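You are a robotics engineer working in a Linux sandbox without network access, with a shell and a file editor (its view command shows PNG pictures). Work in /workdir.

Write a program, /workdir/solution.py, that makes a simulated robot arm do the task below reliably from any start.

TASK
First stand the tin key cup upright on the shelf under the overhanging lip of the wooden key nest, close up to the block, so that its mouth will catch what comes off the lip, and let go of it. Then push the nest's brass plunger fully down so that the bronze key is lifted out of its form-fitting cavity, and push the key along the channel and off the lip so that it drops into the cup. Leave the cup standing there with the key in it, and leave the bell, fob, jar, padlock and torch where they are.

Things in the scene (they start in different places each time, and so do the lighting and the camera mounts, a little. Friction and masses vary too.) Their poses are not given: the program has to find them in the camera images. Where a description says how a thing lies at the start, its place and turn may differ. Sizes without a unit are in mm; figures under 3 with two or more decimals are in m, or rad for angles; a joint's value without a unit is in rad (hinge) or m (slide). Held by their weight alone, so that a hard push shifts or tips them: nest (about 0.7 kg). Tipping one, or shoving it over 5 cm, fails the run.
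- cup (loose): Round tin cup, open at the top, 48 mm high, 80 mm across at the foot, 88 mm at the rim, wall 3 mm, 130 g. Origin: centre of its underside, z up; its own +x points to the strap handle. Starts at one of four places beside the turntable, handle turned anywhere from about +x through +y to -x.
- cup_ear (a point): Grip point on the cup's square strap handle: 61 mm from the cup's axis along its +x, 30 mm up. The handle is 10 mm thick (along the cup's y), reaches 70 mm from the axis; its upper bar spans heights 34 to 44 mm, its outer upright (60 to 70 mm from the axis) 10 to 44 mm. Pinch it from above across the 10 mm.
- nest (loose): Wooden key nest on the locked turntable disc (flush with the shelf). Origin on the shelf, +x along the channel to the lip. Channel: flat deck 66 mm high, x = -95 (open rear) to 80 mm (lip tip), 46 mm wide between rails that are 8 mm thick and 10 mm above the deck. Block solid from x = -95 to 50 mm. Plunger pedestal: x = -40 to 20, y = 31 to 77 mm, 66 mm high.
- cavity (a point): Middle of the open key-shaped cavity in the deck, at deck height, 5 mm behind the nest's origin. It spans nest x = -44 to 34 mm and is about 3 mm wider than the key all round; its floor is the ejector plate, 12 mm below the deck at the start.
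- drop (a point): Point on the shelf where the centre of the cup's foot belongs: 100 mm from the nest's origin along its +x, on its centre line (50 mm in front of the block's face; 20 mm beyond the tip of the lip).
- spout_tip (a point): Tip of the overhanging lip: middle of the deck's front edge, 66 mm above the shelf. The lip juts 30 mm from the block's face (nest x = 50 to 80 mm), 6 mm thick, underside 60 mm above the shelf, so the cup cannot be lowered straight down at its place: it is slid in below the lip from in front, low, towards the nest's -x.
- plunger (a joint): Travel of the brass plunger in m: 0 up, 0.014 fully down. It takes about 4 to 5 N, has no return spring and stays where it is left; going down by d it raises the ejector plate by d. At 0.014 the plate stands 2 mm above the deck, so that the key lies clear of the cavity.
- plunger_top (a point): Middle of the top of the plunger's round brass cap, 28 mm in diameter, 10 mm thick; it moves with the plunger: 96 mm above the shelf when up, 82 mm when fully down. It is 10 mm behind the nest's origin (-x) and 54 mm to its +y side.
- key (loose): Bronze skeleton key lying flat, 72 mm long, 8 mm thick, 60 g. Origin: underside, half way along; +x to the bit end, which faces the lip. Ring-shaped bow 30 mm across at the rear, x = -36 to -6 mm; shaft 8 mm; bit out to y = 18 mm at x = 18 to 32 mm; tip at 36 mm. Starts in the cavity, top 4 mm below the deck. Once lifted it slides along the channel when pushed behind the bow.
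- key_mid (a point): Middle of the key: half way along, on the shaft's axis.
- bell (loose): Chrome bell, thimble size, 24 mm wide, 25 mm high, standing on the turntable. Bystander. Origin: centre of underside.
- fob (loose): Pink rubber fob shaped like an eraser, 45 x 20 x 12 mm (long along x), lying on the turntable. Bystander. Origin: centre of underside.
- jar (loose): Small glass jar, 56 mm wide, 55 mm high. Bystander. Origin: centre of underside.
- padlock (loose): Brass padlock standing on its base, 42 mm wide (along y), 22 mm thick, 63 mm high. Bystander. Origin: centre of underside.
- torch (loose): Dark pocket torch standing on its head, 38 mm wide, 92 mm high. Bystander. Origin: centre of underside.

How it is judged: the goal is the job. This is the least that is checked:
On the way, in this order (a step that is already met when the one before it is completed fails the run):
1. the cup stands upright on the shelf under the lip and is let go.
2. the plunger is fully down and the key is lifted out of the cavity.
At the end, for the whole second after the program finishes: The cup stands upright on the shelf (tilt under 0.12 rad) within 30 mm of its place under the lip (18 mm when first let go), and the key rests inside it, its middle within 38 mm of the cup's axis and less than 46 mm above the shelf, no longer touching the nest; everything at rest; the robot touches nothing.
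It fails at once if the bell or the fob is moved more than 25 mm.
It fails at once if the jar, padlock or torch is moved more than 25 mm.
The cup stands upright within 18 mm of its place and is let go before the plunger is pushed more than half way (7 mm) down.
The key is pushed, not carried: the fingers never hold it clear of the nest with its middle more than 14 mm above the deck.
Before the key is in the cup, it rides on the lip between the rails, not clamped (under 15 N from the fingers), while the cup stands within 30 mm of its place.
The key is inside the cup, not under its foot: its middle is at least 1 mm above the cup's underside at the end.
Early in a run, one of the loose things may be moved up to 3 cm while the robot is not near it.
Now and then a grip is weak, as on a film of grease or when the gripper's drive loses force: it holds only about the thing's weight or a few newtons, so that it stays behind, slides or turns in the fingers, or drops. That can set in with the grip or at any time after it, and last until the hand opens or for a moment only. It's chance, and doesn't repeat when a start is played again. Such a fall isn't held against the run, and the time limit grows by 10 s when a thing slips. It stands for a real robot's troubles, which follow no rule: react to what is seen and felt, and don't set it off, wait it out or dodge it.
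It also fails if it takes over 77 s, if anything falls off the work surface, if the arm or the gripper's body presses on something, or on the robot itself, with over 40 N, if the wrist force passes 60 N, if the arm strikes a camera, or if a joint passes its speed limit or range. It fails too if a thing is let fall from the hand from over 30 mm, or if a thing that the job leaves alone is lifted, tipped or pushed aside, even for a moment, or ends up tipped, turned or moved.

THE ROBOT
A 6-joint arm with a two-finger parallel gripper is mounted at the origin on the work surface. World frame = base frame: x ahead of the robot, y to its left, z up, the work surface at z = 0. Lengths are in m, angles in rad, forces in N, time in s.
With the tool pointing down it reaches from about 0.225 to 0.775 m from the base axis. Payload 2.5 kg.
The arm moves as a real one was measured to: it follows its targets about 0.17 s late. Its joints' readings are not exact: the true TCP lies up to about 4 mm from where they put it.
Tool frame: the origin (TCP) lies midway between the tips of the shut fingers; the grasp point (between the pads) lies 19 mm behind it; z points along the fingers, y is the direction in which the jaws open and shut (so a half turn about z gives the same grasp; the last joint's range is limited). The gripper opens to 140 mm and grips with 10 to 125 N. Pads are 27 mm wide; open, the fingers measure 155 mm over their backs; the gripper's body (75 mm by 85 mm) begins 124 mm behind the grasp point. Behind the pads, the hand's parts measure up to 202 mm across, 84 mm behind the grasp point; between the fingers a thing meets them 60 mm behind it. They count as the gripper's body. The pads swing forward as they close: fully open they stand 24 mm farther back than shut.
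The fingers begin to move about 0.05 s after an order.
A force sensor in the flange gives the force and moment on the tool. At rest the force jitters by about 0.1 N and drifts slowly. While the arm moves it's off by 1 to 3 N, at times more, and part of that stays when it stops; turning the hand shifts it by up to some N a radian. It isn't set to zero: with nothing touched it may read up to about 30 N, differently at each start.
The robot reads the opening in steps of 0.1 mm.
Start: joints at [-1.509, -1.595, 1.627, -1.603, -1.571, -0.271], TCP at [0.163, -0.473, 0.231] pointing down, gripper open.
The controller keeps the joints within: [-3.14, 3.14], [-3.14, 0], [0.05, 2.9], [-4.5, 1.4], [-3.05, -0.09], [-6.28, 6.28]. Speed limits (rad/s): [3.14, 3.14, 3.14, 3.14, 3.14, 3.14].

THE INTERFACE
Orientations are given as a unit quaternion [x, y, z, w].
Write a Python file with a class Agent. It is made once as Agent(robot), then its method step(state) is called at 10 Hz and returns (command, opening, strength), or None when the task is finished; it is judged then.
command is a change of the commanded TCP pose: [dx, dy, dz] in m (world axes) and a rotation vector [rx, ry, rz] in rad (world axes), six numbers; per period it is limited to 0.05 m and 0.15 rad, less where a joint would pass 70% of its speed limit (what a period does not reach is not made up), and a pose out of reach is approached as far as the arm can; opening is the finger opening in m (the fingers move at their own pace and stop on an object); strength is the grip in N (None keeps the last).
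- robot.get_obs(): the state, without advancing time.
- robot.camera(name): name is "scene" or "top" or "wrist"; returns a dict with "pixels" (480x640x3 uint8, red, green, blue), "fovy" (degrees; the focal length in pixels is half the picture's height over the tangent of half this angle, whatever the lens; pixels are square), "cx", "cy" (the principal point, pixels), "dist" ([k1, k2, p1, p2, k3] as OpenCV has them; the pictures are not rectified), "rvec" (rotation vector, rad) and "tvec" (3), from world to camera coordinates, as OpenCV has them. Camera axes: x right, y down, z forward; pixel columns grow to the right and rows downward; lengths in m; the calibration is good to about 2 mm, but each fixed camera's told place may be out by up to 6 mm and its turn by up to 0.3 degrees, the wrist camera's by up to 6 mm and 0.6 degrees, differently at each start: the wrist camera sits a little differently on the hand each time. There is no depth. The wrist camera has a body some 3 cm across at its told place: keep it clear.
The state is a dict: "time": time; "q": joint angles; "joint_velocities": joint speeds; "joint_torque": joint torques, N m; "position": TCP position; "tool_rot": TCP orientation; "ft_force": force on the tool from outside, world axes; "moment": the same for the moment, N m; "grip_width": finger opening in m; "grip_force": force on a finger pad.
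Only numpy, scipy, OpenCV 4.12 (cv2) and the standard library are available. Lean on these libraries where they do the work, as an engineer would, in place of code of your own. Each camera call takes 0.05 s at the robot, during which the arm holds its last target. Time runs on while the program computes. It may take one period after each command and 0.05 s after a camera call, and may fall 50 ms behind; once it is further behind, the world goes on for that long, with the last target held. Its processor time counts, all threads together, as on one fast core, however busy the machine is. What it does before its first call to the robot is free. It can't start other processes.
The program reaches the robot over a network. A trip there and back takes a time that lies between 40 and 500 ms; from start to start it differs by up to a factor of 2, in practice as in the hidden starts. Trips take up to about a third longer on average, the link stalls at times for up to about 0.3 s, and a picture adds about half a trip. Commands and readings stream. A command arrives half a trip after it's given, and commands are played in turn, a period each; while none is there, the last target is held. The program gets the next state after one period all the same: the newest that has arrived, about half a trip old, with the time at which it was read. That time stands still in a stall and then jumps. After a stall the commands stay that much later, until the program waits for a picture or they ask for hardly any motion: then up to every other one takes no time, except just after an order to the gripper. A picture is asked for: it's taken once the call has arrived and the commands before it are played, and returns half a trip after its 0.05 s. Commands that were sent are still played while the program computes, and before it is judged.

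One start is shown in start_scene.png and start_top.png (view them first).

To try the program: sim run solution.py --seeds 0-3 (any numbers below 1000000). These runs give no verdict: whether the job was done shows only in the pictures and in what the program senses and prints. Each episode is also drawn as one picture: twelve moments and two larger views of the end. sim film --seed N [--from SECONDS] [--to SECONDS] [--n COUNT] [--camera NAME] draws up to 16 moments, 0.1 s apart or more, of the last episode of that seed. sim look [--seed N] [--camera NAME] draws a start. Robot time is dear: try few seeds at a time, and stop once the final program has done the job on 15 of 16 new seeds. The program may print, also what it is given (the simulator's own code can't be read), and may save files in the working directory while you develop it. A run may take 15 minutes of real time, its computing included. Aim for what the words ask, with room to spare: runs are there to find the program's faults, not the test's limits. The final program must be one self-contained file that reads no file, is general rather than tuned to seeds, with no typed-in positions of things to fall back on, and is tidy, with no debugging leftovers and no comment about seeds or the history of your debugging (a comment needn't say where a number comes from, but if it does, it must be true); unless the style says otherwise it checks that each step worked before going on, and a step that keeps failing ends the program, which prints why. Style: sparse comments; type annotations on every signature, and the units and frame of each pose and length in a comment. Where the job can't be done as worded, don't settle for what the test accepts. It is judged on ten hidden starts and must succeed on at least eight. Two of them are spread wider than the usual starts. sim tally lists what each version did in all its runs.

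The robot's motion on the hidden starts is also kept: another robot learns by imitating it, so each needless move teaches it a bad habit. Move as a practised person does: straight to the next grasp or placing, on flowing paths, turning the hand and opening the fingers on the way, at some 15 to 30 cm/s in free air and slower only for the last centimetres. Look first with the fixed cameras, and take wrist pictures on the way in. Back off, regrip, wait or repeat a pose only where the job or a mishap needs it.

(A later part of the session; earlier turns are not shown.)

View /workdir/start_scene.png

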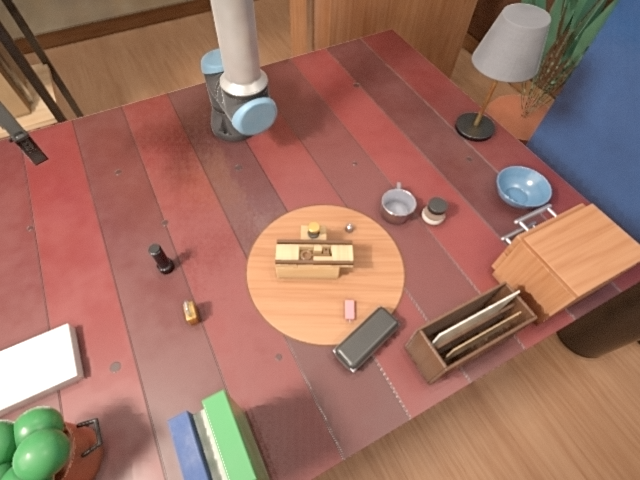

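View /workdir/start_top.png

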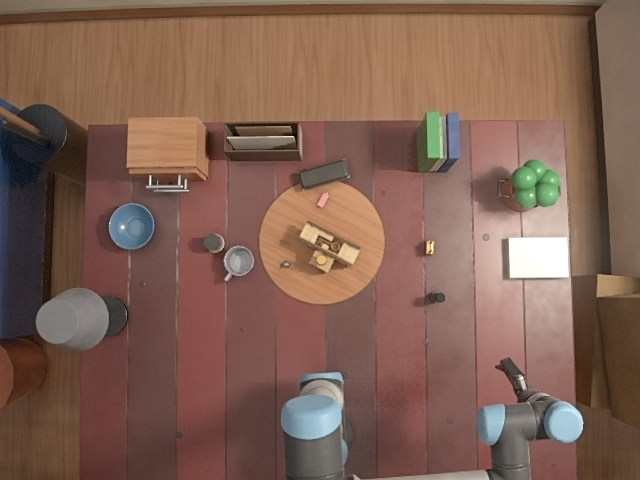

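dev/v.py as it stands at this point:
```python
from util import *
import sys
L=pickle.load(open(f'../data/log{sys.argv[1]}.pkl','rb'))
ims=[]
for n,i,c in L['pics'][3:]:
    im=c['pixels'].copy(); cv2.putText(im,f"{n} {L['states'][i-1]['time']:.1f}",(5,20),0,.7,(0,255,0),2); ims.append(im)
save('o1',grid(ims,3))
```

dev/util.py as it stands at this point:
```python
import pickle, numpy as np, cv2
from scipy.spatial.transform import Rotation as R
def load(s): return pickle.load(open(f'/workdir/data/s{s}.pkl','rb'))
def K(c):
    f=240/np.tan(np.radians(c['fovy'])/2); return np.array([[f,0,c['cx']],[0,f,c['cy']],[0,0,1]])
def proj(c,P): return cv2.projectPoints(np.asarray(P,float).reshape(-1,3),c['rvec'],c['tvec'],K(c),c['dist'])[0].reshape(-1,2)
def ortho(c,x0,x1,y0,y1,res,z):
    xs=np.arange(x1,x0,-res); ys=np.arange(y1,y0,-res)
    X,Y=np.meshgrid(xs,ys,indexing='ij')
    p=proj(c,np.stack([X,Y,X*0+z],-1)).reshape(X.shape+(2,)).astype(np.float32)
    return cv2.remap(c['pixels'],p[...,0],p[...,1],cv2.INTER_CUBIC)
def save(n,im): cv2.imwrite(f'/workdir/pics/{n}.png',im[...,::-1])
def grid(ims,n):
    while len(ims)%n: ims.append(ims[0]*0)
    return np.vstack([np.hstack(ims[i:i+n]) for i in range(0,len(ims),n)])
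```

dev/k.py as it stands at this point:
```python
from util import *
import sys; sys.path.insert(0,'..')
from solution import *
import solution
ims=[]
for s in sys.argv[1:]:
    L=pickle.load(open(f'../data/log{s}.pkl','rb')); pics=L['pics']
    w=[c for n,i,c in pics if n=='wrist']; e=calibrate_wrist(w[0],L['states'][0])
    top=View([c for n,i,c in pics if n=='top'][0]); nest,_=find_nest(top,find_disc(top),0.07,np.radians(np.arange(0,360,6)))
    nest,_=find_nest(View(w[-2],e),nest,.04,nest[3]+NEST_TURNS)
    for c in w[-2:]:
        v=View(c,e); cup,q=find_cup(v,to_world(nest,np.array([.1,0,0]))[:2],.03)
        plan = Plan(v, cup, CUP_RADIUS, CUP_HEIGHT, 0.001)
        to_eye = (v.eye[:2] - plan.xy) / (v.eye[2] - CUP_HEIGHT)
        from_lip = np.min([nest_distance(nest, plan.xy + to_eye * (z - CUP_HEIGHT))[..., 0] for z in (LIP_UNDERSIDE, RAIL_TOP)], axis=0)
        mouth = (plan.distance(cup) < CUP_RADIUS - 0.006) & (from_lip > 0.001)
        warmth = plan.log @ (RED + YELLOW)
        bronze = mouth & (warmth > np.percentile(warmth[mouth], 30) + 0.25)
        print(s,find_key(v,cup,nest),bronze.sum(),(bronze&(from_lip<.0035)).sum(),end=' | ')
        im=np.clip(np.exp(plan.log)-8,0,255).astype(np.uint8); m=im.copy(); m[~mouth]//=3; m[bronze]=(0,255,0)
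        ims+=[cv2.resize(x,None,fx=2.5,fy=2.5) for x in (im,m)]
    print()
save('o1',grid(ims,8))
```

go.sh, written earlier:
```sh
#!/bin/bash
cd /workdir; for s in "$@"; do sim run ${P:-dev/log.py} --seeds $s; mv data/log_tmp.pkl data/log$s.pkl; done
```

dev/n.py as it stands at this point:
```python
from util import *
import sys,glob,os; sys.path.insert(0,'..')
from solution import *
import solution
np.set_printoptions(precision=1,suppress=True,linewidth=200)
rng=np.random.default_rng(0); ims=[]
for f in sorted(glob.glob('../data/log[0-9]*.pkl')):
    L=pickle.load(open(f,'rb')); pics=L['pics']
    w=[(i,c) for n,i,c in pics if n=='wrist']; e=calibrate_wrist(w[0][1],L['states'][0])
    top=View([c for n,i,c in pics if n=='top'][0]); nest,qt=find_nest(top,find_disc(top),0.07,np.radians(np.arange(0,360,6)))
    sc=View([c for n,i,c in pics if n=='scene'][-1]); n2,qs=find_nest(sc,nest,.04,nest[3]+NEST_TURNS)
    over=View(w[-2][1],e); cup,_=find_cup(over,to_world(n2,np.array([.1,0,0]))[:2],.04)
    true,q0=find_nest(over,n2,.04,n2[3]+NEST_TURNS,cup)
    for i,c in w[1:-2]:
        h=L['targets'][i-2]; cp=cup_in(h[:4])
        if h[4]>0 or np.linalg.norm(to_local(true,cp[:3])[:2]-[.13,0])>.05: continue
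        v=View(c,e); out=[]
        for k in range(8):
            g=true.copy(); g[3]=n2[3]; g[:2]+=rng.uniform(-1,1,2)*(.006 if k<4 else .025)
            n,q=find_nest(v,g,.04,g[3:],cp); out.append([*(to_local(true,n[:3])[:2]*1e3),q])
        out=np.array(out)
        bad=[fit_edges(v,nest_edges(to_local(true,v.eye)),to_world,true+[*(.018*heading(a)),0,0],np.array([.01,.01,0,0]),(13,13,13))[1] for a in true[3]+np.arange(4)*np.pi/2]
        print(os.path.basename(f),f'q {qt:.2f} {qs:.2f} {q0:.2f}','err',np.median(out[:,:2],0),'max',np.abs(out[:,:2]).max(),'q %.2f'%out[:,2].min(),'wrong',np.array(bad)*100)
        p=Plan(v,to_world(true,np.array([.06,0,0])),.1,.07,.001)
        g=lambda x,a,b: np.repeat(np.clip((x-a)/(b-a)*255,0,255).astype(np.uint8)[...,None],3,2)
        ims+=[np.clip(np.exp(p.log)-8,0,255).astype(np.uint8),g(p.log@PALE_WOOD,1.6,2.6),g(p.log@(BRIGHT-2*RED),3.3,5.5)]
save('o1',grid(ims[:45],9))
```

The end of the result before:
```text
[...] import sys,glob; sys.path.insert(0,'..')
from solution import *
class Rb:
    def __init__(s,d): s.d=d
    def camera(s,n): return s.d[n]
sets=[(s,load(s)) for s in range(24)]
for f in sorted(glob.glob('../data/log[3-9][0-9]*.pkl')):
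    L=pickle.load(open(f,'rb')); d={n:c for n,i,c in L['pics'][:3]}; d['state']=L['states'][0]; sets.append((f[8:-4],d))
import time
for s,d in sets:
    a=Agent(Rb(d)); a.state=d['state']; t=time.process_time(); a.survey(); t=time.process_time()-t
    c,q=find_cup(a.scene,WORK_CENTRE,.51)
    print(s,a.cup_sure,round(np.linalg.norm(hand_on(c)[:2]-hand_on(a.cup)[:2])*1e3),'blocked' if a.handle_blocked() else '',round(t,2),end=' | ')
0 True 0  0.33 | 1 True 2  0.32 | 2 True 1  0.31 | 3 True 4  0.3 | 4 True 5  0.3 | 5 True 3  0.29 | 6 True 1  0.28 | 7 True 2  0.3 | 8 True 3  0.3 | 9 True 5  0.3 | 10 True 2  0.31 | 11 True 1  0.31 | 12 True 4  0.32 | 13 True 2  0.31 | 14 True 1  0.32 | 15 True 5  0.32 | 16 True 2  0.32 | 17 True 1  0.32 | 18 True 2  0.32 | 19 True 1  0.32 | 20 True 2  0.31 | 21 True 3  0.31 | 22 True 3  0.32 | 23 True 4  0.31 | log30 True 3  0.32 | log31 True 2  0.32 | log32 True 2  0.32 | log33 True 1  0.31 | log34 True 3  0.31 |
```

```bash
cd /workdir && P=dev/f1.py dev/go.sh 21; dev/go.sh 40
```

```text
seed 21: ran (36.58 s, 0.47 s of it while the program computed)
  peaks (forces smoothed over 0.04 s; joint_speed as a share of its limit): {'wrist_N': 22.8, 'joint_speed': 0.39}
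  printed:
      nest 0.8 [-8.8 -7.8  0.  -0. ]
      cup 0.97 [433.  313.6   0.  184.8]
      cup 0.86 [431.5 313.6   0.  183. ]
      cup 0.89 [  8.3 -28.7   0.    0. ]
    At 7.1 s the handle was hemmed in, so the cup was drawn clear.
      cup 1.0 [-0.1  0.2  0.  -0.5]
      cup 0.96 [ 0.3 -0.1  0.   0. ]
      nest 0.83 [-0.1 -0.   0.   0. ]
      route zmax 16.0 gap 16.64 alpha 62.95
      held 0.24 [-2.3  1.7 -9.4  0. ]
    At 12.9 s the cup turned in the fingers.
      cup 0.7 [-2.4  4.9  0.   0. ]
      nest 0.78 [-0.1 -0.   0.   0.1]
      route zmax 6.0 gap 26.83 alpha 62.82
      held 0.64 [ 0.1  0.5 -1.2  0. ]
      nest 1.0 [-3.1 -2.2  0.   0. ]
      nest 0.74 [-1.   0.7  0.   0.1]
      cup 0.71 [-1.2  2.7  0.   0. ]
      cup 0.69 [-0.6 -0.   0.   0. ]
      key 0.0 0.0 cup at [104.    1.5   0. ] nest z -0.02
    At 23.7 s no key was seen in the cup.
      cup 0.67 [0.  0.2 0.  0. ]
      key 777.0 36.63 cup at [104.2   1.5   0. ] nest z -0.01
    The key seems to lean on the lip.
      cup 0.67 [-0. -0.  0.  0.]
      key 776.0 36.57 cup at [104.1   1.6   0. ] nest z -0.01
    Done: the key lies in the cup.
seed 21 drawn, picture: /workdir/pics/film_43_21.png
1 run
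seed 40: ran (18.22 s, 0.37 s of it while the program computed)
  peaks (forces smoothed over 0.04 s; joint_speed as a share of its limit): {'wrist_N': 23.97, 'joint_speed': 0.28}
  printed:
      nest 0.66 [12.2 10.5  0.   0. ]
      cup 1.0 [429.7 347.    0.  248. ]
      cup 0.74 [426.2 353.2   0.  250.5]
      cup 0.94 [ 3.  23.8  0.   0. ]
      nest 0.7 [-0.2  0.2  0.  -0.4]
      route zmax 16.0 gap 21.7 alpha 78.13
      held 0.6 [-0.2  0.8  1.1  0. ]
      nest 0.75 [1.9 1.2 0.  0. ]
      nest 0.79 [ 1.  -0.5  0.  -0. ]
      cup 0.64 [-0.3  0.4  0.   0. ]
      cup 0.7 [-0.6  0.7  0.   0. ]
      key 606.0 27.83 cup at [103.1   1.8   0.1] nest z -0.12
    Done: the key lies in the cup.
seed 40 drawn, picture: /workdir/pics/film_44_40.png
1 run
```

View /workdir/pics/film_43_21.png

View /workdir/pics/film_44_40.png

```bash
cd /workdir/dev && python3 v.py 40
```

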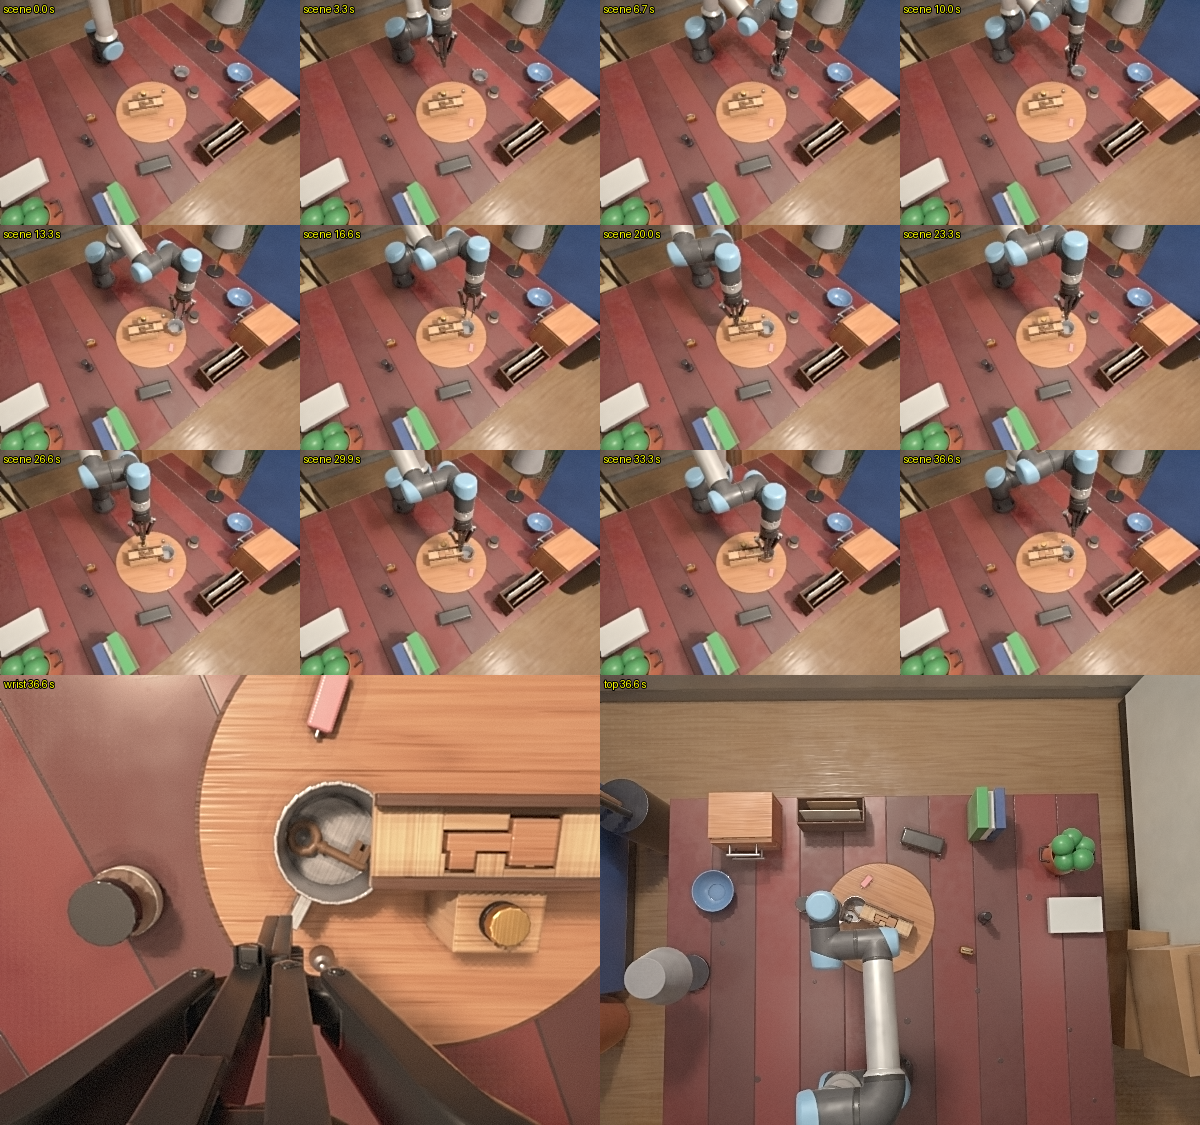

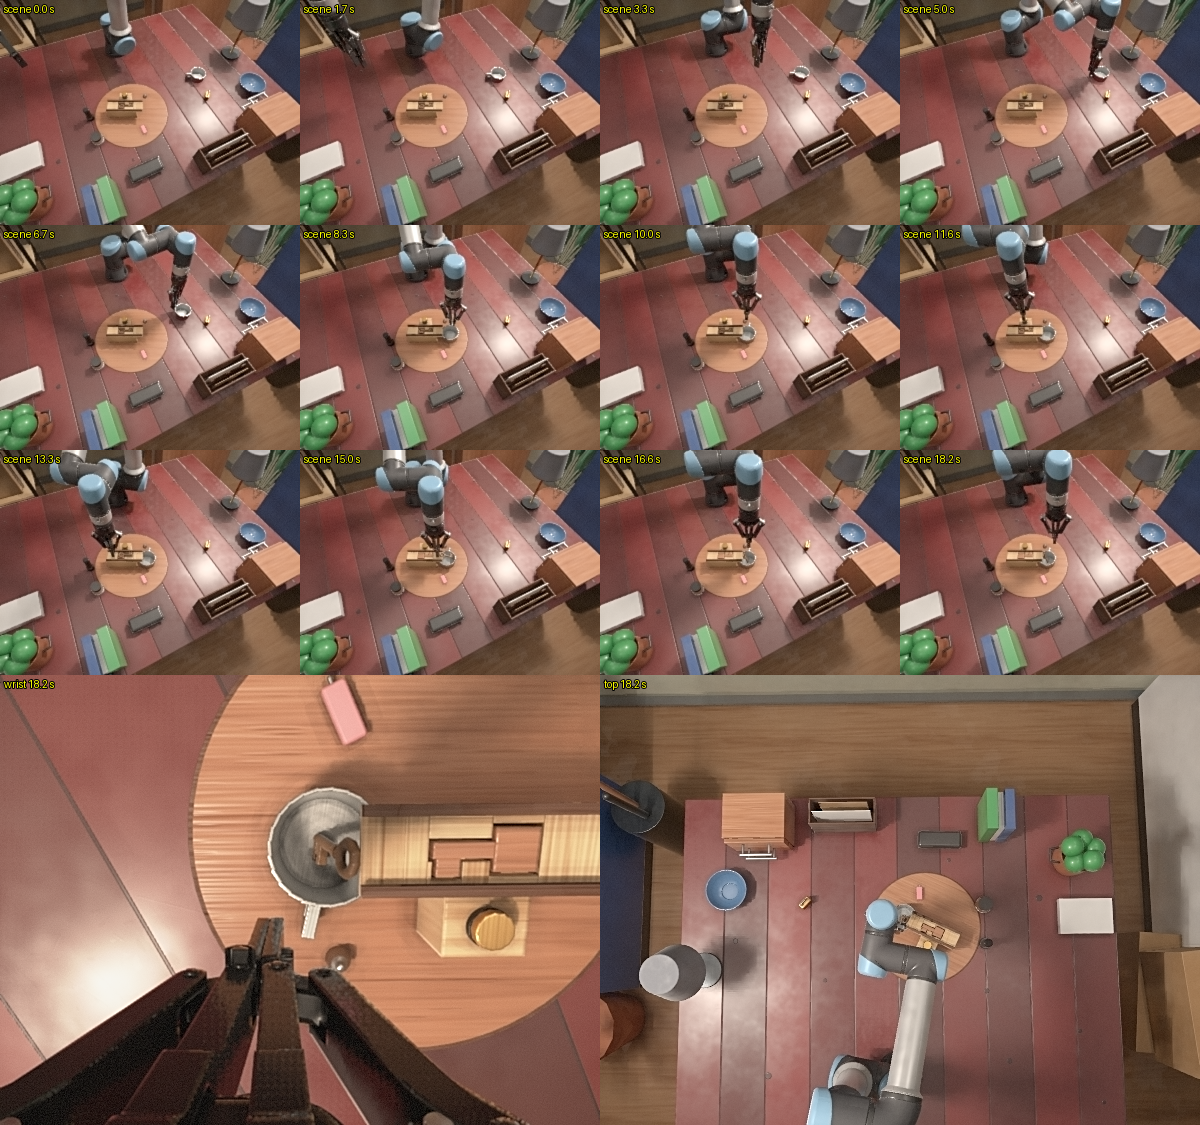

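```bash
cd /workdir && sim film --seed 40 --from 14.3 --to 17.3 --n 16 --camera wrist; cd dev; python3 t.py 40 13.5 18.3; cat t.py v.py
```

View /workdir/pics/o1.png

```text
picture: /workdir/pics/part_1_40.png
13.58 [ 464.2 -141.6   70.1] -26 [ 454.9 -163.6   70.4] -26 F [-0.4 -0.6  0.3] M [-9.2 -0.4  0.4] w 0.0 0 
13.68 [ 468.5 -131.3   70.1] -26 [ 456.5 -160.0   70.2] -26 F [-0.7 -2.5 -0.5] M [-6.1 -0.4 -1.4] w 0.0 0 
13.78 [ 472.7 -121.4   70.1] -26 [ 460.0 -151.8   70.1] -26 F [-0.9 -1.5 -0.1] M [-2.3  0.1 -0.6] w 0.0 0 
13.88 [ 476.6 -112.1   70.1] -26 [ 463.7 -143.0   70.1] -26 F [-0.5 -1.3  0.5] M [-6.3  0.1  1.1] w -0.0 0 
13.98 [ 480.2 -103.4   70.1] -26 [ 468.3 -132.2   70.1] -26 F [-0.2 -1.5  0.2] M [-3.0 -1.8 -0.4] w -0.0 0 
14.07 [483.7 -95.1  70.1] -26 [ 472.0 -123.2   70.1] -26 F [-0.7 -1.2 -0.4] M [-3.2  1.6 -1.1] w -0.0 0 
14.18 [486.9 -87.4  70.1] -26 [ 476.3 -113.1   70.1] -26 F [ 0.2 -1.7 -0.3] M [-3.0 -0.7  1.1] w -0.0 0 
14.28 [489.9 -80.3  70.1] -26 [ 480.0 -104.3   70.1] -26 F [ 0.3 -0.8 -0.1] M [-4.6  0.9  0.3] w -0.0 0 
14.38 [492.7 -73.6  70.1] -26 [483.1 -96.7  70.1] -26 F [-0.2 -0.3 -0.1] M [-3.1 -0.1  2.3] w -0.0 0 
14.48 [495.3 -67.5  70.1] -26 [486.6 -88.3  70.1] -26 F [-0.7 -0.4 -0.6] M [-0.2  2.0 -2.0] w -0.0 0 
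14.58 [497.6 -61.9  70.1] -26 [489.7 -81.1  70.1] -26 F [ 0.1 -1.3 -0.4] M [-5.5 -1.2  1.0] w -0.0 0 
14.68 [499.8 -56.9  70.1] -26 [492.3 -75.0  70.1] -26 F [ 0.5 -1.5  0.3] M [-5.2  0.1  1.5] w -0.0 0 
14.78 [501.7 -52.4  70.1] -26 [494.8 -68.8  70.1] -26 F [ 0.2 -0.3  0.0] M [-5.5 -0.6  2.2] w -0.0 0 
14.88 [503.3 -48.4  70.1] -26 [497.4 -62.7  70.1] -26 F [-0.8 -1.1 -0.2] M [-5.8 -0.4  1.6] w -0.0 0 
14.97 [504.8 -44.9  70.1] -26 [499.4 -58.0  70.1] -26 F [-0.1 -1.7  0.6] M [ 0.8 -0.3 -0.9] w -0.0 0 
15.07 [506.0 -42.0  70.1] -26 [501.3 -53.3  70.1] -26 F [-0.0  0.1  0.6] M [ 0.9 -1.5  2.1] w -0.0 0 
15.18 [507.0 -39.6  70.1] -26 [503.1 -48.9  70.1] -26 F [-0.2 -1.2  1.3] M [ 3.0 -2.0 -1.1] w -0.0 0 
15.28 [507.8 -37.8  70.1] -26 [504.6 -45.5  70.1] -26 F [ 0.0 -1.3 -0.0] M [ 2.0 -2.1  0.4] w -0.0 0 
15.38 [508.3 -36.6  70.1] -26 [505.7 -42.7  70.1] -26 F [-0.4 -0.6  0.1] M [ 1.3 -1.2 -0.3] w -0.0 0 
15.48 [508.5 -36.0  70.1] -26 [506.8 -40.1  70.1] -26 F [ 0.2 -0.8  0.3] M [ 2.3 -1.4  1.0] w -0.0 0 
15.58 [508.8 -35.4  70.1] -26 [507.6 -38.2  70.1] -26 F [-0.6 -1.6  0.2] M [-2.1 -2.4 -3.0] w -0.0 0 
15.68 [509.9 -33.1  72.0] -26 [508.1 -37.0  70.1] -26 F [-0.2 -1.4  0.2] M [-3.7 -3.3 -0.6] w -0.0 0 
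15.78 [512.5 -27.7  79.3] -26 [508.5 -36.2  70.1] -26 F [-0.3 -1.6  0.7] M [-3.9 -3.2 -0.1] w -0.0 0 
15.88 [514.7 -23.1  94.1] -26 [509.0 -34.9  70.7] -26 F [-0.7 -1.1 -0.3] M [-5.1  0.9  0.5] w -0.0 0 
15.97 [515.3 -21.9 110.3] -26 [510.1 -32.4  73.3] -26 F [-0.6 -1.4 -1.5] M [-3.3  2.3  2.1] w -0.0 0 
16.07 [515.2 -21.4 121.1] -26 [512.1 -28.3  80.7] -26 F [-0.2 -0.5 -1.3] M [-0.7  1.4 -0.6] w -0.0 0 
16.18 [513.6 -16.3 126.1] -26 [514.0 -24.7  93.2] -26 F [-0.9 -0.9 -0.6] M [ 6.1  1.0 -0.4] w -0.0 0 
16.28 [509.9  -3.7 127.4] -26 [515.1 -22.7 107.9] -26 F [-1.6 -0.0  0.5] M [-0.8  4.8  2.9] w -0.0 0 
16.38 [504.8  13.2 126.7] -26 [515.0 -20.6 117.4] -26 F [ 0.2 -0.4  0.8] M [-6.5  2.0  0.5] w -0.0 0 
16.48 [500.9  26.1 125.8] -26 [513.1 -13.9 123.8] -26 F [-0.7 -1.0 -0.2] M [-8.2  7.0  2.3] w -0.0 0 
16.57 [498.7  33.5 125.1] -26 [510.0  -3.4 125.9] -26 F [ 0.8 -1.1 -0.0] M [-4.1  3.1  0.7] w -0.0 0 
16.68 [497.8  36.5 124.9] -26 [505.5  11.6 126.3] -26 F [ 0.8  1.0 -0.1] M [ 4.9 -4.3  0.7] w -0.0 0 
16.78 [497.8  36.5 124.9] -26 [501.9  23.3 125.8] -26 F [ 0.8 -0.3 -0.3] M [ 5.3 -6.8 -0.4] w -0.0 0 wrist
from util import *
import sys
np.set_printoptions(precision=1,suppress=True,linewidth=220,floatmode='fixed')
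L=pickle.load(open(f'../data/log{sys.argv[1]}.pkl','rb'))
a,b=(float(x) for x in sys.argv[2:4])
f0=L['states'][0]['ft_force'];m0=L['states'][0]['moment']
pics={i-1:n for n,i,c in L['pics']}
for i,(s,t) in enumerate(zip(L['states'],L['targets'])):
    if a<=s['time']<=b:
        Rt=R.from_quat(s['tool_rot']); m=Rt.as_matrix()
        print(f"{s['time']:.2f}",t[:3]*1e3,f'{t[3]*57.3:.0f}',s['position']*1e3,f"{np.degrees(np.arctan2(m[1,0],m[0,0])):.0f}",'F',s['ft_force']-f0,'M',Rt.inv().apply(s['moment'])*100,f"w {s['grip_width']*1e3:.1f} {s['grip_force']:.0f}",pics.get(i,''))
from util import *
import sys
L=pickle.load(open(f'../data/log{sys.argv[1]}.pkl','rb'))
ims=[]
for n,i,c in L['pics'][3:]:
    im=c['pixels'].copy(); cv2.putText(im,f"{n} {L['states'][i-1]['time']:.1f}",(5,20),0,.7,(0,255,0),2); ims.append(im)
save('o1',grid(ims,3))
```

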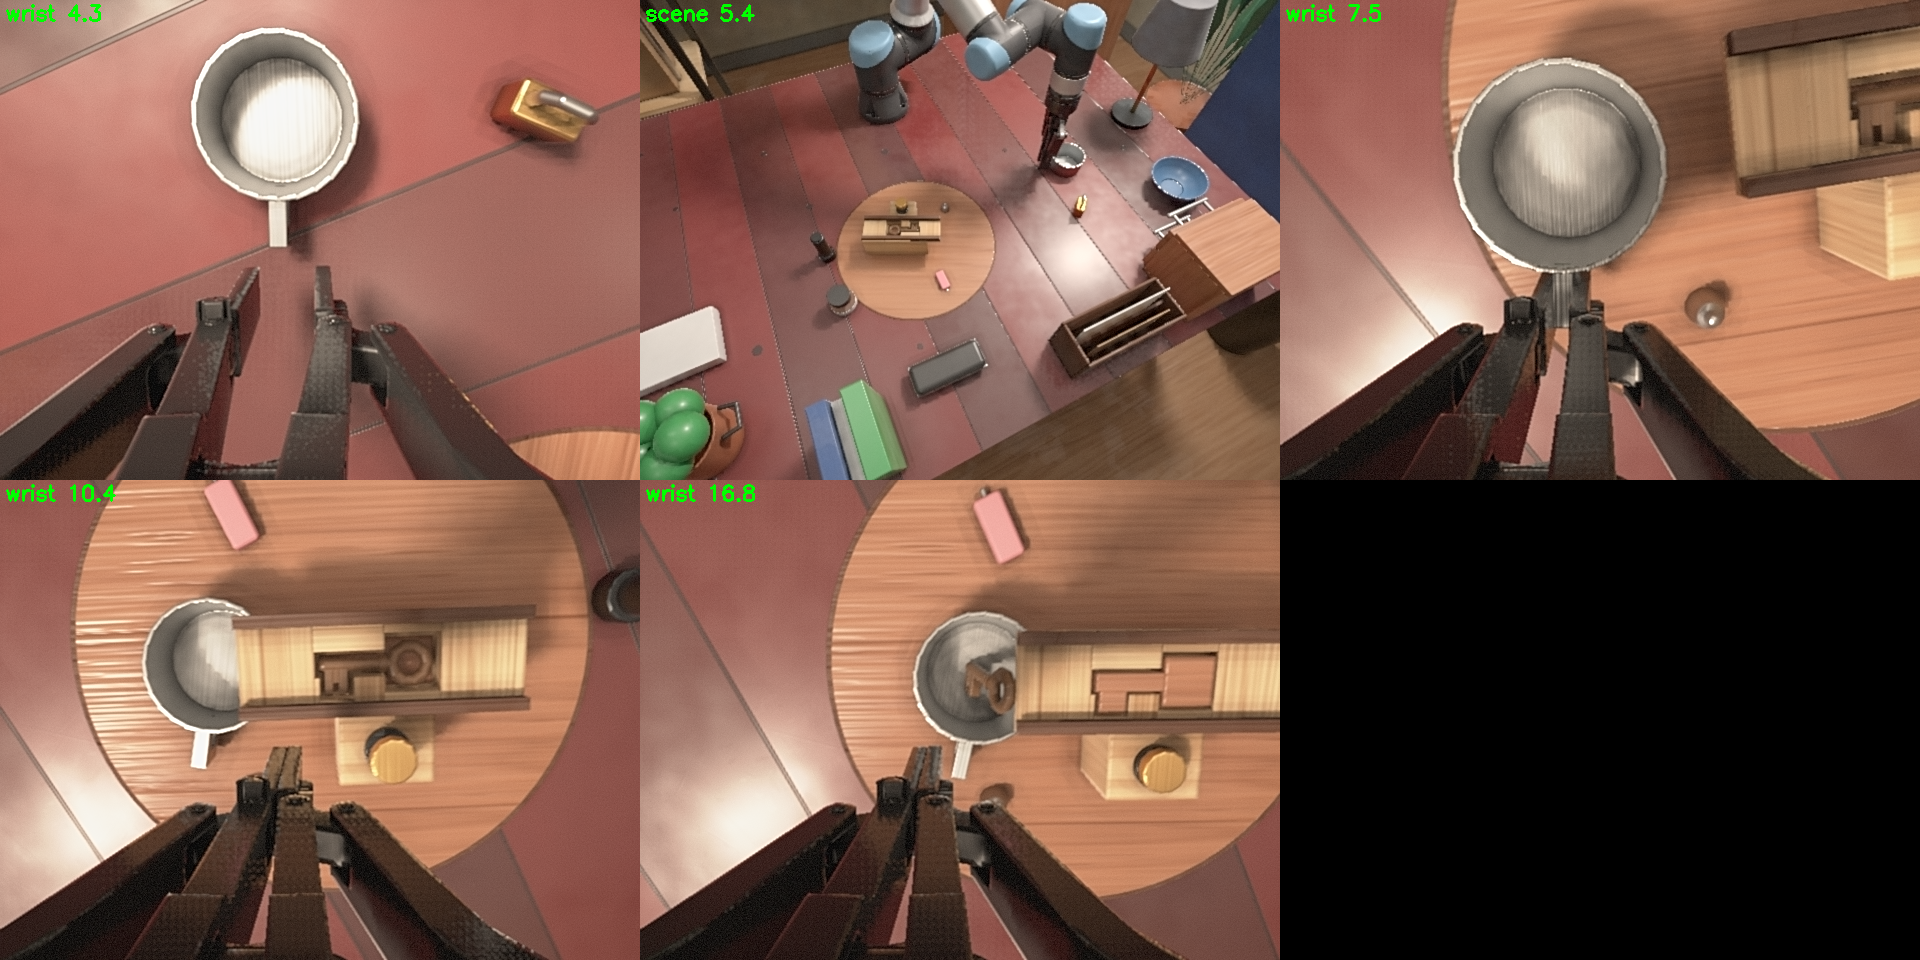

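View /workdir/pics/part_1_40.png

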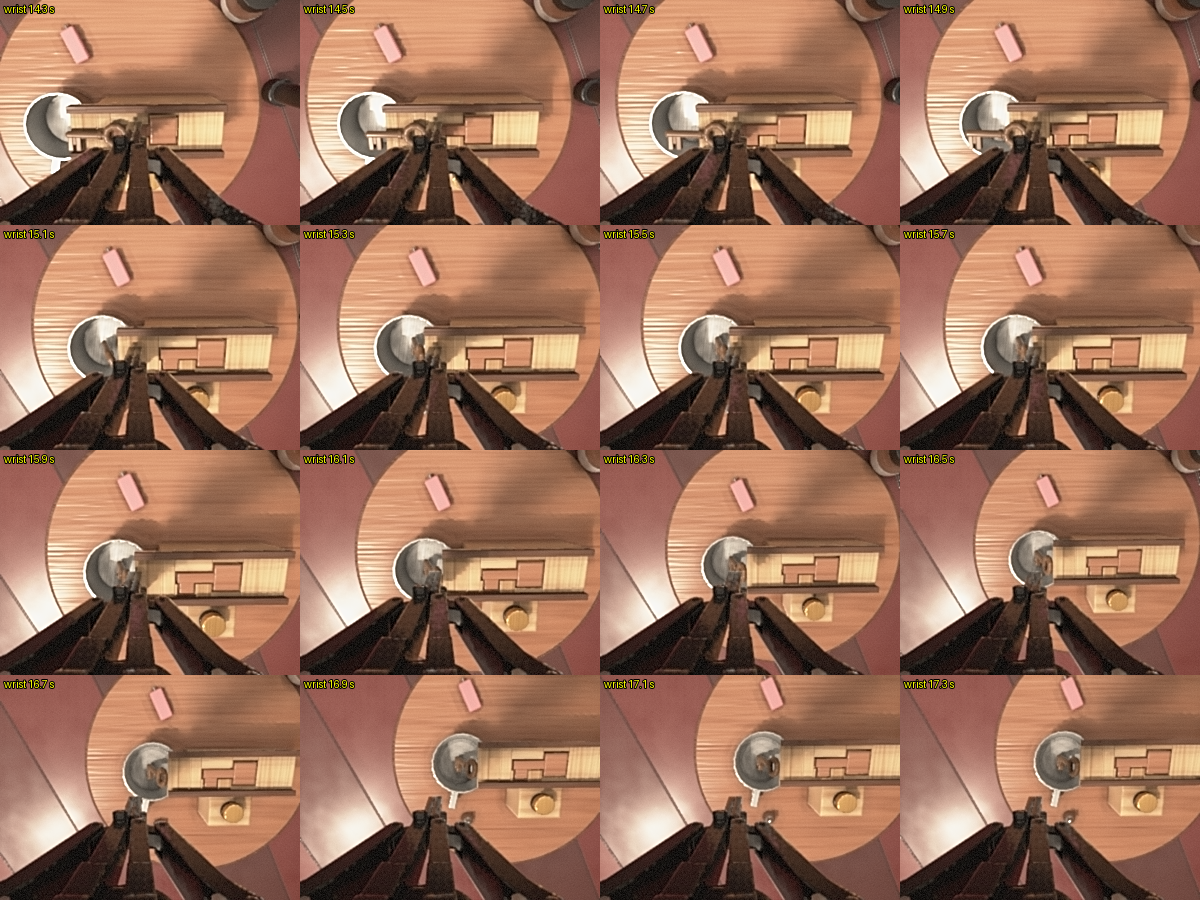

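```bash
cd /workdir/dev && ls -lt ../data/log*.pkl | awk '{print $6,$7,$8,$9}'; cat > e.py <<'EOF'
from util import *
import glob,os
ims=[]
for f in sorted(glob.glob('../data/log[0-9]*.pkl'),key=os.path.getmtime):
    L=pickle.load(open(f,'rb'))
    n,i,c=L['pics'][-1]
    im=c['pixels'][60:360,120:520].copy(); cv2.putText(im,f[8:-4],(5,20),0,.7,(0,255,0),2); ims.append(im)
save('o1',grid(ims,4))
EOF
python3 e.py; which gcc cc g++; python3 -c "import numba" ; nproc
```

View /workdir/pics/o1.png

```text
Jan 6 06:17 ../data/log40.pkl
Jan 6 06:17 ../data/log21.pkl
Jan 6 06:12 ../data/log19.pkl
Jan 6 06:09 ../data/log34.pkl
Jan 6 06:09 ../data/log33.pkl
Jan 6 06:09 ../data/log31.pkl
Jan 6 06:08 ../data/log11.pkl
Jan 6 06:05 ../data/log32.pkl
Jan 6 06:04 ../data/log30.pkl
Jan 6 05:58 ../data/log15.pkl
Jan 6 05:57 ../data/log4.pkl
Jan 6 05:57 ../data/log1.pkl
4
which: no gcc in (/usr/local/sbin:/usr/local/bin:/usr/sbin:/usr/bin:/sbin:/bin)
which: no cc in (/usr/local/sbin:/usr/local/bin:/usr/sbin:/usr/bin:/sbin:/bin)
which: no g++ in (/usr/local/sbin:/usr/local/bin:/usr/sbin:/usr/bin:/sbin:/bin)
Traceback (most recent call last):
  File "<string>", line 1, in <module>
    import numba
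ModuleNotFoundError: No module named 'numba'
```

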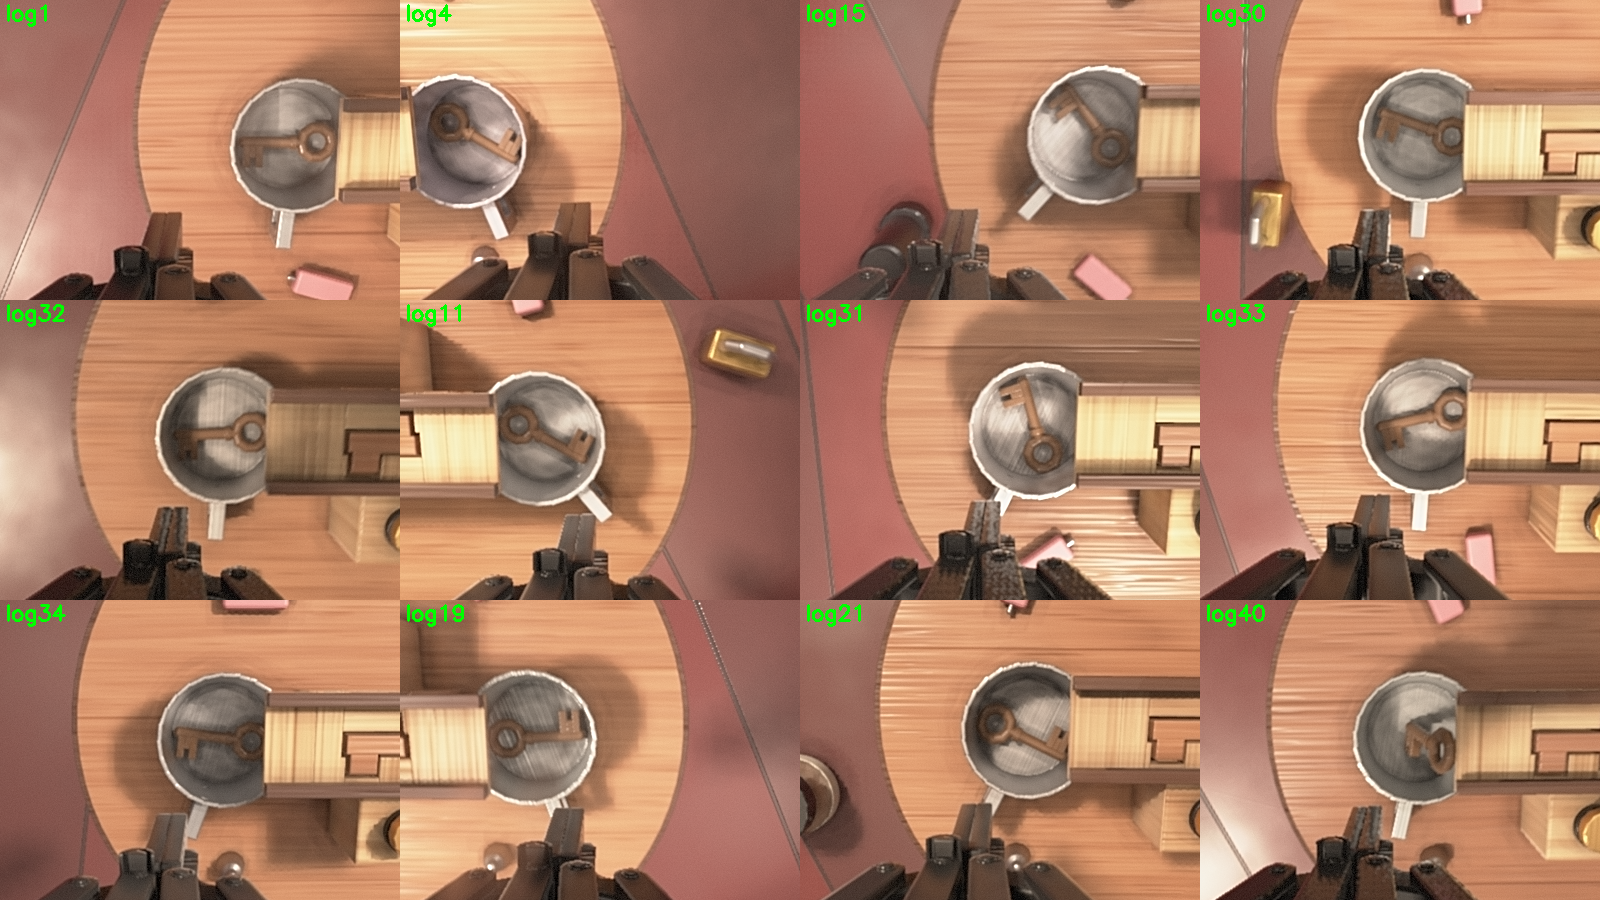

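```bash
cd /workdir/dev && cat > k.py <<'EOF'
import numpy as np, sys
from multiprocessing import Pool
def sim(v,cupx,N=150,seed=0,T=1.3,dt=5e-5,xend=0.085,trace=False):
    r=np.random.default_rng(seed)
    m=0.06; rg=r.uniform(.020,.024,N); I=m*rg**2; c=r.uniform(-.006,0,N)
    mu_l=r.uniform(.25,.9,N); mu_c=np.clip(mu_l*r.uniform(.7,1.3,N),.2,1); mu_f=r.uniform(.6,1.2,N)
    cx=cupx+r.uniform(-.003,.003,N); vv=v*r.uniform(.9,1.1,N)
    x=np.full(N,.080-.004); z=np.full(N,.070); th=np.zeros(N); vx=vv.copy(); vz=np.zeros(N); w=np.zeros(N)
    lx=np.stack([-.036-c,-.036-c,.036-c,.036-c]); lz=np.array([-.004,.004,-.004,.004])[:,None]
    fx=x+lx[0]; k=3e4; d=25.
    land=np.full((3,N),np.nan)
    for it in range(int(T/dt)):
        fv=np.where(fx<xend,vv,0); fx=fx+fv*dt
        C,S=np.cos(th),np.sin(th)
        rx=C*lx-S*lz; rz=S*lx+C*lz; px=x+rx; pz=z+rz
        F=np.zeros((3,N))
        def contact(pen,nx,nz,rx,rz,mu,ovx=0):
            ux=vx-w*rz-ovx; uz=vz+w*rx
            fn=np.where(pen>0,np.maximum(k*pen-d*(ux*nx+uz*nz),0),0)
            ut=-ux*nz+uz*nx; ft=-np.clip(60*ut,-mu*fn,mu*fn)
            gx=fn*nx-ft*nz; gz=fn*nz+ft*nx
            if gx.ndim==2: F[0]+=gx.sum(0);F[1]+=gz.sum(0);F[2]+=(rx*gz-rz*gx).sum(0)
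            else: F[0]+=gx;F[1]+=gz;F[2]+=rx*gz-rz*gx
        contact(.003-pz,0,1,rx,rz,mu_c)
        R=.037+.004*pz/.048
        contact(np.where((pz<.048)&(px-cx-R<.003),px-cx-R,-1),-1,0.08,rx,rz,mu_c)
        contact(np.where(pz<.048,cx-R-px,-1),1,0.08,rx,rz,mu_c)
        contact(np.where((px<.0795)&(pz>.0645),.066-pz,-1),0,1,rx,rz,mu_l)
        contact(np.where((px>.0785)&(pz>.06)&(pz<.0655),.080-px,-1),1,0,rx,rz,mu_l)
        contact(np.where((pz>.0702)&(fx-px<.002),fx-px,-1),1,0,rx,rz,mu_f,fv)
        for qx,qz,mu,ov in((.080,.066,mu_l,0),(.080,.060,mu_l,0),(cx+.041,.048,mu_c,0),(fx,.0702,mu_f,fv)):
            ax,az=qx-x,qz-z; a=C*ax+S*az; b=-S*ax+C*az
            pa=np.minimum(a-lx[0],lx[2]-a); pb=.004-abs(b)
            sa=np.where(a<0,1,-1); sb=-np.sign(b); ua=pa<pb
            contact(np.minimum(pa,pb),np.where(ua,sa*C,-sb*S),np.where(ua,sa*S,sb*C),ax,az,mu,ov)
        vx+=F[0]/m*dt; vz+=(F[1]/m-9.81)*dt; w+=F[2]/I*dt
        x+=vx*dt; z+=vz*dt; th+=w*dt
        new=np.isnan(land[0])&(pz.min(0)<.003)
        land[:,new]=np.stack([px[2],-np.degrees(th),vx])[:,new]
    a=-np.degrees(th)
    out=(x>cx+.04)|(z<0)
    lean=(a>45)&(a<95)&~out; flip=(a>=95)&~out
    return f'v {v:.2f} cup {cupx:.3f}: flat {np.mean((a<=45)&~out&(z<.046)):.2f} lean {lean.mean():.2f} flip {flip.mean():.2f} bridge {np.mean((a<=45)&(z>=.046)):.2f} out {out.mean():.2f} | land x {np.nanpercentile(land[0],[5,50,95]).round(3)} ang {np.nanpercentile(land[1],[5,50,95]).round(0)} lean mu {mu_c[lean].mean() if lean.any() else 0:.2f}'
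if __name__=='__main__':
    with Pool(4) as p:
        for s in p.starmap(sim,[(v,cx) for cx in (.103,.110) for v in (.02,.05,.08,.10,.12,.15,.2,.25)]): print(s)
EOF
time python3 k.py 2>&1 | grep -v Warn
```

```text
v 0.02 cup 0.103: flat 0.00 lean 0.88 flip 0.12 bridge 0.00 out 0.00 | land x [0.098 0.103 0.107] ang [68. 72. 77.] lean mu 0.61
v 0.05 cup 0.103: flat 0.03 lean 0.97 flip 0.00 bridge 0.00 out 0.00 | land x [0.108 0.114 0.121] ang [58. 63. 68.] lean mu 0.60
v 0.08 cup 0.103: flat 0.47 lean 0.53 flip 0.00 bridge 0.00 out 0.00 | land x [0.115 0.119 0.125] ang [55. 59. 62.] lean mu 0.57
v 0.10 cup 0.103: flat 0.79 lean 0.17 flip 0.03 bridge 0.01 out 0.00 | land x [0.118 0.122 0.128] ang [53. 57. 60.] lean mu 0.58
v 0.12 cup 0.103: flat 0.91 lean 0.01 flip 0.06 bridge 0.01 out 0.01 | land x [0.121 0.125 0.132] ang [51. 55. 75.] lean mu 0.54
v 0.15 cup 0.103: flat 0.78 lean 0.01 flip 0.09 bridge 0.10 out 0.02 | land x [0.12  0.129 0.138] ang [40. 53. 77.] lean mu 0.66
v 0.20 cup 0.103: flat 0.55 lean 0.02 flip 0.15 bridge 0.26 out 0.03 | land x [0.119 0.134 0.151] ang [-55.  50. 126.] lean mu 0.69
v 0.25 cup 0.103: flat 0.52 lean 0.02 flip 0.14 bridge 0.13 out 0.19 | land x [0.092 0.151 0.262] ang [-65.  37. 134.] lean mu 0.47
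v 0.02 cup 0.110: flat 0.00 lean 0.88 flip 0.12 bridge 0.00 out 0.00 | land x [0.098 0.103 0.107] ang [68. 72. 77.] lean mu 0.61
v 0.05 cup 0.110: flat 0.03 lean 0.97 flip 0.00 bridge 0.00 out 0.00 | land x [0.108 0.114 0.121] ang [58. 63. 68.] lean mu 0.60
v 0.08 cup 0.110: flat 0.47 lean 0.53 flip 0.00 bridge 0.00 out 0.00 | land x [0.115 0.119 0.125] ang [55. 59. 62.] lean mu 0.57
v 0.10 cup 0.110: flat 0.83 lean 0.17 flip 0.00 bridge 0.00 out 0.00 | land x [0.119 0.123 0.128] ang [53. 57. 60.] lean mu 0.58
v 0.12 cup 0.110: flat 0.99 lean 0.01 flip 0.00 bridge 0.00 out 0.00 | land x [0.122 0.126 0.131] ang [51. 55. 58.] lean mu 0.54
v 0.15 cup 0.110: flat 1.00 lean 0.00 flip 0.00 bridge 0.00 out 0.00 | land x [0.126 0.13  0.135] ang [49. 52. 55.] lean mu 0.00
v 0.20 cup 0.110: flat 1.00 lean 0.00 flip 0.00 bridge 0.00 out 0.00 | land x [0.133 0.138 0.142] ang [41. 48. 51.] lean mu 0.00
v 0.25 cup 0.110: flat 0.94 lean 0.01 flip 0.00 bridge 0.03 out 0.01 | land x [0.136 0.142 0.146] ang [14. 43. 48.] lean mu 0.77

real	0m47.098s
user	3m6.197s
sys	0m0.087s
```

```bash
cd /workdir/dev && cat > e2.py <<'EOF'
from util import *
import glob,os
np.set_printoptions(precision=0,suppress=True,linewidth=220)
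for f in sorted(glob.glob('../data/log[0-9]*.pkl'),key=os.path.getmtime):
    L=pickle.load(open(f,'rb')); T=np.array(L['targets'])
    P=np.array([s['position'] for s in L['states']])[:len(T)]; t=np.array([s['time'] for s in L['states']])[:len(T)]
    idx=np.where((T[:,2]<0.074)&(T[:,2]>0.066)&(T[:,4]==0))[0]
    runs=[r for r in np.split(idx,np.where(np.diff(idx)>1)[0]+1) if len(r)>8]
    r=runs[-1]; r=np.arange(r[0],r[-1]+3)
    d=np.linalg.norm(P[r,:2]-T[r[0],:2],axis=1)*1e3-60
    v=np.gradient(d,t[r])
    print(f[8:-4],'speed at TCP x 20,30,40,50,60:',np.interp([20,30,40,50,60],d[3:],v[3:]),'end',d.max().round())
EOF
python3 e2.py; sed -i 's/for cx in (.103,.110) for v in (.02,.05,.08,.10,.12,.15,.2,.25)/for cx in (.103,.106,.108) for v in (.11,.125,.14,.16)/' k.py; python3 k.py 2>&1 | grep -v Warn
```

```text
log1 speed at TCP x 20,30,40,50,60: [83. 76. 68. 59. 48.] end 80.0
log4 speed at TCP x 20,30,40,50,60: [83. 76. 68. 59. 48.] end 80.0
log15 speed at TCP x 20,30,40,50,60: [82. 75. 68. 59. 48.] end 80.0
log30 speed at TCP x 20,30,40,50,60: [83. 76. 68. 59. 48.] end 80.0
log32 speed at TCP x 20,30,40,50,60: [83. 76. 68. 59. 48.] end 81.0
log11 speed at TCP x 20,30,40,50,60: [83. 76. 68. 59. 48.] end 81.0
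log31 speed at TCP x 20,30,40,50,60: [83. 76. 68. 59. 48.] end 80.0
log33 speed at TCP x 20,30,40,50,60: [83. 76. 68. 59. 48.] end 80.0
log34 speed at TCP x 20,30,40,50,60: [83. 76. 67. 57. nan] end 78.0
log19 speed at TCP x 20,30,40,50,60: [83. 76. 68. 59. 48.] end 80.0
log21 speed at TCP x 20,30,40,50,60: [83. 76. 68. 59. 48.] end 80.0
log40 speed at TCP x 20,30,40,50,60: [83. 76. 68. 59. 48.] end 81.0
v 0.11 cup 0.103: flat 0.89 lean 0.05 flip 0.03 bridge 0.02 out 0.01 | land x [0.12  0.124 0.13 ] ang [52. 56. 59.] lean mu 0.58
v 0.12 cup 0.103: flat 0.90 lean 0.01 flip 0.03 bridge 0.02 out 0.05 | land x [0.122 0.126 0.139] ang [51. 55. 69.] lean mu 0.64
v 0.14 cup 0.103: flat 0.87 lean 0.00 flip 0.04 bridge 0.07 out 0.02 | land x [0.123 0.128 0.135] ang [40. 54. 66.] lean mu 0.00
v 0.16 cup 0.103: flat 0.71 lean 0.01 flip 0.15 bridge 0.12 out 0.01 | land x [0.119 0.13  0.138] ang [41. 53. 90.] lean mu 0.75
v 0.11 cup 0.106: flat 0.95 lean 0.05 flip 0.00 bridge 0.00 out 0.00 | land x [0.12  0.124 0.13 ] ang [52. 56. 59.] lean mu 0.58
v 0.12 cup 0.106: flat 1.00 lean 0.00 flip 0.00 bridge 0.00 out 0.00 | land x [0.123 0.127 0.132] ang [51. 54. 57.] lean mu 0.00
v 0.14 cup 0.106: flat 1.00 lean 0.00 flip 0.00 bridge 0.00 out 0.00 | land x [0.125 0.129 0.135] ang [49. 53. 56.] lean mu 0.00
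v 0.16 cup 0.106: flat 0.95 lean 0.00 flip 0.05 bridge 0.00 out 0.00 | land x [0.127 0.131 0.138] ang [48. 51. 55.] lean mu 0.00
v 0.11 cup 0.108: flat 0.95 lean 0.05 flip 0.00 bridge 0.00 out 0.00 | land x [0.12  0.124 0.13 ] ang [52. 56. 59.] lean mu 0.58
v 0.12 cup 0.108: flat 1.00 lean 0.00 flip 0.00 bridge 0.00 out 0.00 | land x [0.123 0.127 0.132] ang [51. 54. 57.] lean mu 0.00
v 0.14 cup 0.108: flat 1.00 lean 0.00 flip 0.00 bridge 0.00 out 0.00 | land x [0.125 0.129 0.134] ang [50. 53. 56.] lean mu 0.00
v 0.16 cup 0.108: flat 1.00 lean 0.00 flip 0.00 bridge 0.00 out 0.00 | land x [0.128 0.132 0.137] ang [48. 51. 54.] lean mu 0.00
numpy/lib/_function_base_impl.py:1309: RuntimeWarning: divide by zero encountered in divide
  a = -(dx2) / (dx1 * (dx1 + dx2))
numpy/lib/_function_base_impl.py:1310: RuntimeWarning: divide by zero encountered in divide
  b = (dx2 - dx1) / (dx1 * dx2)
numpy/lib/_function_base_impl.py:1311: RuntimeWarning: divide by zero encountered in divide
  c = dx1 / (dx2 * (dx1 + dx2))
numpy/lib/_function_base_impl.py:1317: RuntimeWarning: invalid value encountered in add
  out[tuple(slice1)] = a * f[tuple(slice2)] + b * f[tuple(slice3)] \
```

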